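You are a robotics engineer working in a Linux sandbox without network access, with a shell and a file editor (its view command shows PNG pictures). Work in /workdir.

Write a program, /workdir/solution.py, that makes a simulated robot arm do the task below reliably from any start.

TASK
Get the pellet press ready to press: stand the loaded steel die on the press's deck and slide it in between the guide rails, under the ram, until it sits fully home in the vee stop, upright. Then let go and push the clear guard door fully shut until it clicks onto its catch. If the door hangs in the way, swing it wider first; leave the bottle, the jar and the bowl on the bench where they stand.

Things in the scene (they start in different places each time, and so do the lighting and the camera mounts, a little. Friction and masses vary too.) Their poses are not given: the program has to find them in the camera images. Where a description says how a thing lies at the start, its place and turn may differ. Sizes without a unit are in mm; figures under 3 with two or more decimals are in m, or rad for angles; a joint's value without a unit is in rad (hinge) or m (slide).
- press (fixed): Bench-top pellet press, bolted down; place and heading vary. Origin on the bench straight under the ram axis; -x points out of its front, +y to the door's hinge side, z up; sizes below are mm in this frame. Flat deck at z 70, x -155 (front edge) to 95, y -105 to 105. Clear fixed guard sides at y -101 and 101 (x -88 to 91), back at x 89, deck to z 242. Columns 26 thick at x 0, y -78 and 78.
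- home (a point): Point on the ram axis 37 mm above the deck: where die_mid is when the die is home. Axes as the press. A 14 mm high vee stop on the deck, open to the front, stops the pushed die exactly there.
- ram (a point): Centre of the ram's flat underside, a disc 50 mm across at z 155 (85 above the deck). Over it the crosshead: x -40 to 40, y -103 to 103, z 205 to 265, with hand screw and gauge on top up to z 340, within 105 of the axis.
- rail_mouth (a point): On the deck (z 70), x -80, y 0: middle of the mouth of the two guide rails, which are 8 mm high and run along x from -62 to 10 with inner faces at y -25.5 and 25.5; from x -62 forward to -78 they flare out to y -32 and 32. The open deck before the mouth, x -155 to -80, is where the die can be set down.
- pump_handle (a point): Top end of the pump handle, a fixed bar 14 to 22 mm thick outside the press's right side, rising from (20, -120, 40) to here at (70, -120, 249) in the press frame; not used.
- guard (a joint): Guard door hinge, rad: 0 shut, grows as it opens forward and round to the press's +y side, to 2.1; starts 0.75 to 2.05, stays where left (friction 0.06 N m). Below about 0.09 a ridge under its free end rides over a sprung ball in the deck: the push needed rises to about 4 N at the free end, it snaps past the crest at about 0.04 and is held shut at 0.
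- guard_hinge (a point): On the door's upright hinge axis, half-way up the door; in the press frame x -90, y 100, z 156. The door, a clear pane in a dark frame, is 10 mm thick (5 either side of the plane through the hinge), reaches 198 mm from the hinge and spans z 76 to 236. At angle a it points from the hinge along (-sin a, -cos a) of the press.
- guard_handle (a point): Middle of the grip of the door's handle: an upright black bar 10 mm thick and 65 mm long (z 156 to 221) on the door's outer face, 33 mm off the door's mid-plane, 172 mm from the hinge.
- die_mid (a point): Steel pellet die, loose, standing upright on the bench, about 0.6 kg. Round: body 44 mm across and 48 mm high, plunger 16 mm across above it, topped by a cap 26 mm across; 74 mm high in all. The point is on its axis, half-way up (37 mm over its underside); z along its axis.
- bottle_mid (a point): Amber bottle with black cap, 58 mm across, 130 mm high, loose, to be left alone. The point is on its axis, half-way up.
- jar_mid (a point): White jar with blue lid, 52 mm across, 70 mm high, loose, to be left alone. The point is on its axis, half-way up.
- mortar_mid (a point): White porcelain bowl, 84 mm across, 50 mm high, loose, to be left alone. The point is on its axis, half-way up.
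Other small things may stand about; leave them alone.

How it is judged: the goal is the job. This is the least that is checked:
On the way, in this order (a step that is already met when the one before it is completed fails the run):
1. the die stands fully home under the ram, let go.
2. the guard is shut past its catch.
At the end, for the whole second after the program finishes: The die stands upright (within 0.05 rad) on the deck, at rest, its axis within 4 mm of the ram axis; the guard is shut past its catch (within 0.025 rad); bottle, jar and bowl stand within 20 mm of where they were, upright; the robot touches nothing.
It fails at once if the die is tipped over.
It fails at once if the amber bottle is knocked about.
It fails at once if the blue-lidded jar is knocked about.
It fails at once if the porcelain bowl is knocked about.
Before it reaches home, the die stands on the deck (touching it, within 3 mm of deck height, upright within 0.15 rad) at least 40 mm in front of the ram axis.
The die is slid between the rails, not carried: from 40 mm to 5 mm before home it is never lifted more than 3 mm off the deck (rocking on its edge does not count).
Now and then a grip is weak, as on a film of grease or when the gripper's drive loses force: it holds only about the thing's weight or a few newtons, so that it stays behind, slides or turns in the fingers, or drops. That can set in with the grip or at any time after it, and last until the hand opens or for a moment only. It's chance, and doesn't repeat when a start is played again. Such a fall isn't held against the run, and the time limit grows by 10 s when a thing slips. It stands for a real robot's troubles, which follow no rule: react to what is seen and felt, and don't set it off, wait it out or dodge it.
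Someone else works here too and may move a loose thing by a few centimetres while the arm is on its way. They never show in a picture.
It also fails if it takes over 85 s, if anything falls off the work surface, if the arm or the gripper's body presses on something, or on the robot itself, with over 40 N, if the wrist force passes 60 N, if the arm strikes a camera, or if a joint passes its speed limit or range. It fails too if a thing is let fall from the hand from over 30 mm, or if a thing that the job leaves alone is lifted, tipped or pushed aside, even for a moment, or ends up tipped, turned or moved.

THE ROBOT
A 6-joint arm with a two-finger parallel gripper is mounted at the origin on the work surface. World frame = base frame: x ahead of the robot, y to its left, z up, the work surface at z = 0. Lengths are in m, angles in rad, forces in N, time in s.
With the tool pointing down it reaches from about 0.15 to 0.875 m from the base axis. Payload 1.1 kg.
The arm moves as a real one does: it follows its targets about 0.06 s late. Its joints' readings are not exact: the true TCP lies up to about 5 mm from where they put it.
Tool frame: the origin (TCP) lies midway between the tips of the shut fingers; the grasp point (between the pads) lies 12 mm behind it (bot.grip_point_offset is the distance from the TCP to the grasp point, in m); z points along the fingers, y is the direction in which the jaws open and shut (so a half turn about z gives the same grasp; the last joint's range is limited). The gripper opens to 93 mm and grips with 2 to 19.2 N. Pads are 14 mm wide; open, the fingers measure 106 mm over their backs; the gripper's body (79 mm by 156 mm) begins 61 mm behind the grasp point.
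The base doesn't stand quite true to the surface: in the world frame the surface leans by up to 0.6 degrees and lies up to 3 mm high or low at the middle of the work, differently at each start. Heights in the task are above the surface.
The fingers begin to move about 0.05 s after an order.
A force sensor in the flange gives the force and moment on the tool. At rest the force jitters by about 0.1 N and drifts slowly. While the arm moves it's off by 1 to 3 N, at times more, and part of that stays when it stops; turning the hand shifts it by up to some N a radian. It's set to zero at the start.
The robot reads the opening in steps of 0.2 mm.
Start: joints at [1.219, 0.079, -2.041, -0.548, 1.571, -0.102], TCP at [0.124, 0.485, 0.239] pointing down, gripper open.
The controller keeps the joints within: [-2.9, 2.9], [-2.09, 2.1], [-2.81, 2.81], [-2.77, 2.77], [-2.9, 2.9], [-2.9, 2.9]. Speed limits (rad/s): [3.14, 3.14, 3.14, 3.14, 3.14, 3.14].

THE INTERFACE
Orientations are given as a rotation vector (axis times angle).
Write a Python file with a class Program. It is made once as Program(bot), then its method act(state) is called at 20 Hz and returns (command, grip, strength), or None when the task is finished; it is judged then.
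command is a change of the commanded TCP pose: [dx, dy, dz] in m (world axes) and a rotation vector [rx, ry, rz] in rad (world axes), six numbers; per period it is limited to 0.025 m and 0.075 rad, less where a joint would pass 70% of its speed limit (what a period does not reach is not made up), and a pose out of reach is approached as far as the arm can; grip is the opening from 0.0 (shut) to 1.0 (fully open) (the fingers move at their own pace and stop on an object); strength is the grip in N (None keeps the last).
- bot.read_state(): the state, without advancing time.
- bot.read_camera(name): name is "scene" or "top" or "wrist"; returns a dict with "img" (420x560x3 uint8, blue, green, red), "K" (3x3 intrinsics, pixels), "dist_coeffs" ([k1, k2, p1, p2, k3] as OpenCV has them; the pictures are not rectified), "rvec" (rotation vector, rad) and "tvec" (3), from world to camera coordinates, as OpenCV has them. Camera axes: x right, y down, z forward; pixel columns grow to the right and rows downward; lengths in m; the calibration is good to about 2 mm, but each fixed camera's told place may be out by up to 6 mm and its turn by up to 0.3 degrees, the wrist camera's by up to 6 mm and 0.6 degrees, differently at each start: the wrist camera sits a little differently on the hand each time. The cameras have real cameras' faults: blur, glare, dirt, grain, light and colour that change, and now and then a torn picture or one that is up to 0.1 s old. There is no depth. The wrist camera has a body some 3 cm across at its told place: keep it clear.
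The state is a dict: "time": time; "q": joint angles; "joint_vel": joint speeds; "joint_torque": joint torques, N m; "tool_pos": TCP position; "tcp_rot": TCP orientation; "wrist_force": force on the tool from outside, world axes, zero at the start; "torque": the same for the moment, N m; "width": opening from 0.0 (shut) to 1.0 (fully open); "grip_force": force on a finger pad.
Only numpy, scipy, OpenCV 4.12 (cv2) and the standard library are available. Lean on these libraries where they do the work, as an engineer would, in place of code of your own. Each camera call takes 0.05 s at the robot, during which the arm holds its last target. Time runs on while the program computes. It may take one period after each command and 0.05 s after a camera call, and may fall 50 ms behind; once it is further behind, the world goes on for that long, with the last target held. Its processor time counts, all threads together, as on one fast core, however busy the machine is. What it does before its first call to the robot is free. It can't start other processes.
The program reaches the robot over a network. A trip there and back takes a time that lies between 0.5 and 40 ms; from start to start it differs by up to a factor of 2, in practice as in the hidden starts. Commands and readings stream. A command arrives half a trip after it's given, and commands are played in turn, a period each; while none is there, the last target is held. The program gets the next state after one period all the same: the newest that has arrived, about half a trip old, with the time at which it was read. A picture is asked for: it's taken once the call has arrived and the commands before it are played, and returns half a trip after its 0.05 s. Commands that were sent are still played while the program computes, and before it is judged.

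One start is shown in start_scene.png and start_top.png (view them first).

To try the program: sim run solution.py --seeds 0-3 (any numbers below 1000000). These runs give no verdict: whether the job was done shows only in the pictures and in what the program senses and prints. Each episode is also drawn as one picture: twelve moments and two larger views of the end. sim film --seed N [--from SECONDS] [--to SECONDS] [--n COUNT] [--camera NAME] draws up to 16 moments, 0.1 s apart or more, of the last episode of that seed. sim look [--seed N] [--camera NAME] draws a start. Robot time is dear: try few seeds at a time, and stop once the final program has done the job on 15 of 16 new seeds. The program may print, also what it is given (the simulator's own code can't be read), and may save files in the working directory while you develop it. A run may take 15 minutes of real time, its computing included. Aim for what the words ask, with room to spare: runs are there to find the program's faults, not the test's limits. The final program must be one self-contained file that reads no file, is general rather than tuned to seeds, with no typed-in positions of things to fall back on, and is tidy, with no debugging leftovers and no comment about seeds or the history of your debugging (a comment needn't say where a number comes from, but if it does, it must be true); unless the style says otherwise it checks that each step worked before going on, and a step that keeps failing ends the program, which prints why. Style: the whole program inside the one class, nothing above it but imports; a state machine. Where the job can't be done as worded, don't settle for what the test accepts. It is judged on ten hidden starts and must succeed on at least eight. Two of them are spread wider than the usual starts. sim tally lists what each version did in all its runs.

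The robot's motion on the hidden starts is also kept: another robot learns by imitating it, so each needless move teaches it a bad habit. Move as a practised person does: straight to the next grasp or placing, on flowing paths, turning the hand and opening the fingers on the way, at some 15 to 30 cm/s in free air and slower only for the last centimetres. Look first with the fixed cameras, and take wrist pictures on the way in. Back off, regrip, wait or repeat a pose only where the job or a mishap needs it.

View /workdir/start_scene.png

View /workdir/start_top.png

```bash
cd /workdir; ls -la; sim --help; sim run --help; sim look --help; sim film --help; nproc; python3 -V
```

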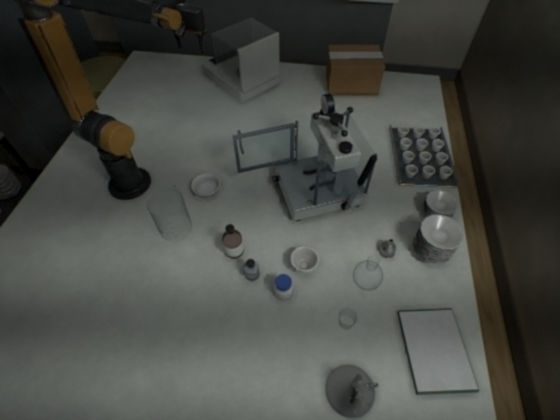

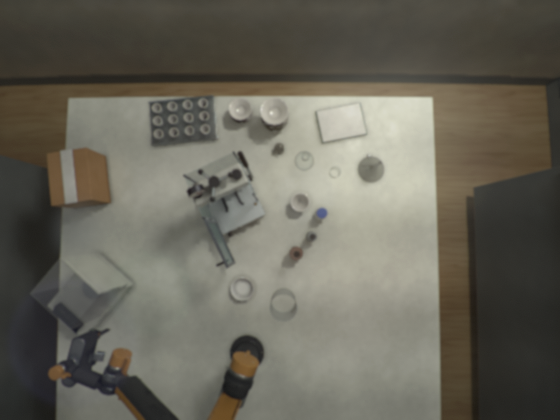

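```text
total 460
drwxr-xr-x  3 agent agent   4096 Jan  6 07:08 .
drwxr-xr-x 23 root  root    4096 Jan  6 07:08 ..
drwxr-xr-x  2 agent agent   4096 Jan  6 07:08 pics
-rw-r--r--  1 agent agent 227763 Jan  1  1970 start_scene.png
-rw-r--r--  1 agent agent 229077 Jan  1  1970 start_top.png
usage: sim [-h] {run,look,film,tally} ...

positional arguments:
  {run,look,film,tally}

options:
  -h, --help            show this help message and exit
usage: sim run [-h] [--seeds SEEDS] [--film] program

positional arguments:
  program

options:
  -h, --help     show this help message and exit
  --seeds SEEDS
  --film
usage: sim look [-h] [--seed SEED] [--camera CAMERA]

options:
  -h, --help       show this help message and exit
  --seed SEED
  --camera CAMERA
usage: sim film [-h] [--seed SEED] [--from START] [--to STOP] [--n N]
                [--camera CAMERA]

options:
  -h, --help       show this help message and exit
  --seed SEED
  --from START
  --to STOP
  --n N
  --camera CAMERA
4
Python 3.13.15
```

```bash
cd /workdir; sim look --seed 1 --camera wrist; sim look --seed 1; sim look --seed 2 --camera scene; ls -la pics . ; python3 -c "import matplotlib; print(1)"; python3 -m pip list 2>/dev/null
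```

```text
picture: /workdir/pics/look_1.png
picture: /workdir/pics/look_2.png
picture: /workdir/pics/look_3.png
.:
total 460
drwxr-xr-x  3 agent agent   4096 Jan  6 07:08 .
drwxr-xr-x 23 root  root    4096 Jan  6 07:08 ..
drwxr-xr-x  2 agent agent   4096 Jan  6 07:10 pics
-rw-r--r--  1 agent agent 227763 Jan  1  1970 start_scene.png
-rw-r--r--  1 agent agent 229077 Jan  1  1970 start_top.png

pics:
total 776
drwxr-xr-x 2 agent agent   4096 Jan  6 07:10 .
drwxr-xr-x 3 agent agent   4096 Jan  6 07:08 ..
-rw-r--r-- 1 agent agent 319010 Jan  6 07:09 look_1.png
-rw-r--r-- 1 agent agent 233049 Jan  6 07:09 look_2.png
-rw-r--r-- 1 agent agent 231386 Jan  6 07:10 look_3.png
Traceback (most recent call last):
  File "<string>", line 1, in <module>
    import matplotlib; print(1)
    ^^^^^^^^^^^^^^^^^
ModuleNotFoundError: No module named 'matplotlib'
```

View /workdir/pics/look_1.png

View /workdir/pics/look_2.png

View /workdir/pics/look_3.png

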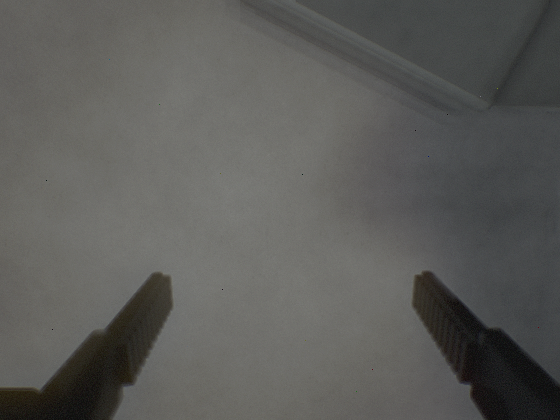

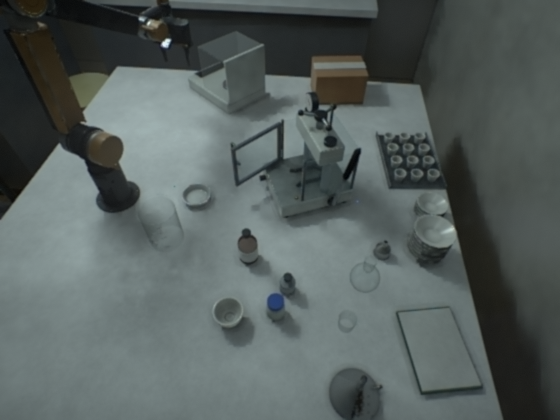

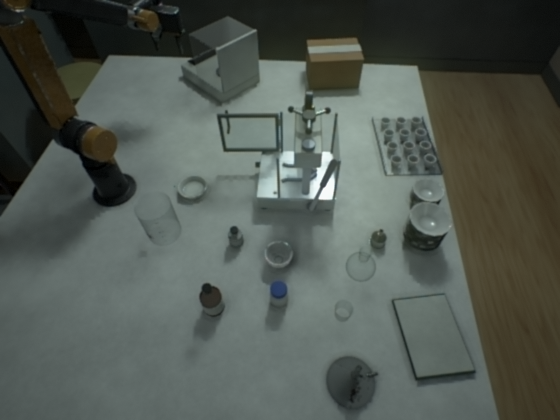

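```bash
cd /workdir; mkdir -p data; cat > grab.py <<'E'
import numpy as np, pickle, time, os
class Program:
    def __init__(s,bot):
        s.bot=bot
    def act(s,st):
        d={'state':st}
        for n in ['scene','top','wrist']:
            d[n]=[s.bot.read_camera(n) for _ in range(2)]
        k=len(os.listdir('/workdir/data'))
        f='/workdir/data/g_%d.pkl'%time.time_ns()
        pickle.dump(d,open(f,'wb'))
        print(f, st, [a for a in dir(s.bot) if a[0]!='_'], s.bot.grip_point_offset)
        for n in ['scene','top','wrist']:
            print(n,{k:np.round(v,4).tolist() for k,v in d[n][0].items() if k!='img'})
        return None
E
time sim run grab.py --seeds 0-1; ls data pics
```

```text
seed 0: ran (1.62 s)
  peaks (forces smoothed over 0.04 s; joint_speed as a share of its limit): {'wrist_N': 0.01, 'joint_speed': 0.0}
  printed:
    /workdir/data/g_1799219457359496754.pkl {'time': 0.0, 'q': array([ 1.2186993 ,  0.07925479, -2.04169933, -0.54762482,  1.57080364,
           -0.10230314]), 'joint_vel': array([ 0.00169304, -0.0010655 , -0.00352849, -0.0013492 , -0.00332866,
           -0.00024307]), 'joint_torque': array([-1.54284693e-04, -9.93290444e+00,  8.50946076e+00, -1.66952693e+00,
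           -5.26051648e-03,  4.54126307e-03]), 'tool_pos': array([0.12336365, 0.48388796, 0.23757296]), 'tcp_rot': array([ 2.47981207,  1.92658668, -0.00337951]), 'wrist_force': array([0., 0., 0.]), 'torque': array([-8.03643893e-05, -1.13075263e-03,  6.84004027e-04]), 'grip_force': 0.0, 'width': 0.9994630584192441} ['MotionError', 'grip_point_offset', 'read_camera', 'read_state'] 0.0115
    scene {'K': [[370.055, 0.0, 279.5], [0.0, 370.055, 209.5], [0.0, 0.0, 1.0]], 'dist_coeffs': [-0.05, 0.06, 0.0, 0.0, 0.0], 'rvec': [2.4804, 0.1228, -0.0443], 'tvec': [-0.566, -0.0562, 1.3014]}
    top {'K': [[292.25, 0.0, 282.75], [0.0, 292.25, 216.0], [0.0, 0.0, 1.0]], 'dist_coeffs': [-0.0299, 0.0, 0.0, 0.0, 0.0], 'rvec': [2.174, -2.1904, 0.0773], 'tvec': [-0.144, 0.6071, 1.2594]}
    wrist {'K': [[402.7888, 0.0, 281.285], [0.0, 402.7012, 206.9975], [0.0, 0.0, 1.0]], 'dist_coeffs': [0.007, -0.0472, -0.0008, 0.0008, 0.0321], 'rvec': [-2.8495, 0.3597, 0.0496], 'tvec': [0.0086, 0.4466, 0.5177]}
seed 1: ran (1.62 s)
  peaks (forces smoothed over 0.04 s; joint_speed as a share of its limit): {'wrist_N': 0.04, 'joint_speed': 0.0}
  printed:
    /workdir/data/g_1799219453033364783.pkl {'time': 0.0, 'q': array([ 1.21870479,  0.07889746, -2.04055797, -0.54762134,  1.57080703,
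           -0.10229932]), 'joint_vel': array([-0.00059963, -0.00291782, -0.00302488, -0.00052857,  0.00419979,
            0.00293235]), 'joint_torque': array([-7.40873994e-02, -1.23632303e+01,  9.61874195e+00, -1.67455659e+00,
            3.84441722e-03,  1.04401943e-02]), 'tool_pos': array([0.12351638, 0.48431353, 0.23828162]), 'tcp_rot': array([ 2.48043932e+00,  1.92707732e+00, -1.39134377e-03]), 'wrist_force': array([0., 0., 0.]), 'torque': array([0.01310607, 0.00873687, 0.00493851]), 'grip_force': 0.0, 'width': 0.9994630584192441} ['MotionError', 'grip_point_offset', 'read_camera', 'read_state'] 0.0115
    scene {'K': [[370.055, 0.0, 279.5], [0.0, 370.055, 209.5], [0.0, 0.0, 1.0]], 'dist_coeffs': [-0.05, 0.06, 0.0, 0.0, 0.0], 'rvec': [2.4407, 0.1306, -0.0516], 'tvec': [-0.5665, -0.0449, 1.2878]}
    top {'K': [[292.25, 0.0, 282.75], [0.0, 292.25, 216.0], [0.0, 0.0, 1.0]], 'dist_coeffs': [-0.0299, 0.0, 0.0, 0.0, 0.0], 'rvec': [2.1602, -2.2043, 0.0816], 'tvec': [-0.1213, 0.6054, 1.2775]}
    wrist {'K': [[402.7888, 0.0, 281.285], [0.0, 402.7012, 206.9975], [0.0, 0.0, 1.0]], 'dist_coeffs': [0.007, -0.0472, -0.0008, 0.0008, 0.0321], 'rvec': [-2.8511, 0.3599, 0.049], 'tvec': [0.0085, 0.4474, 0.5179]}
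2 run
data:
g_1799219453033364783.pkl
g_1799219457359496754.pkl

pics:
look_1.png
look_2.png
look_3.png

real	0m17.124s
user	0m0.067s
sys	0m0.043s
```

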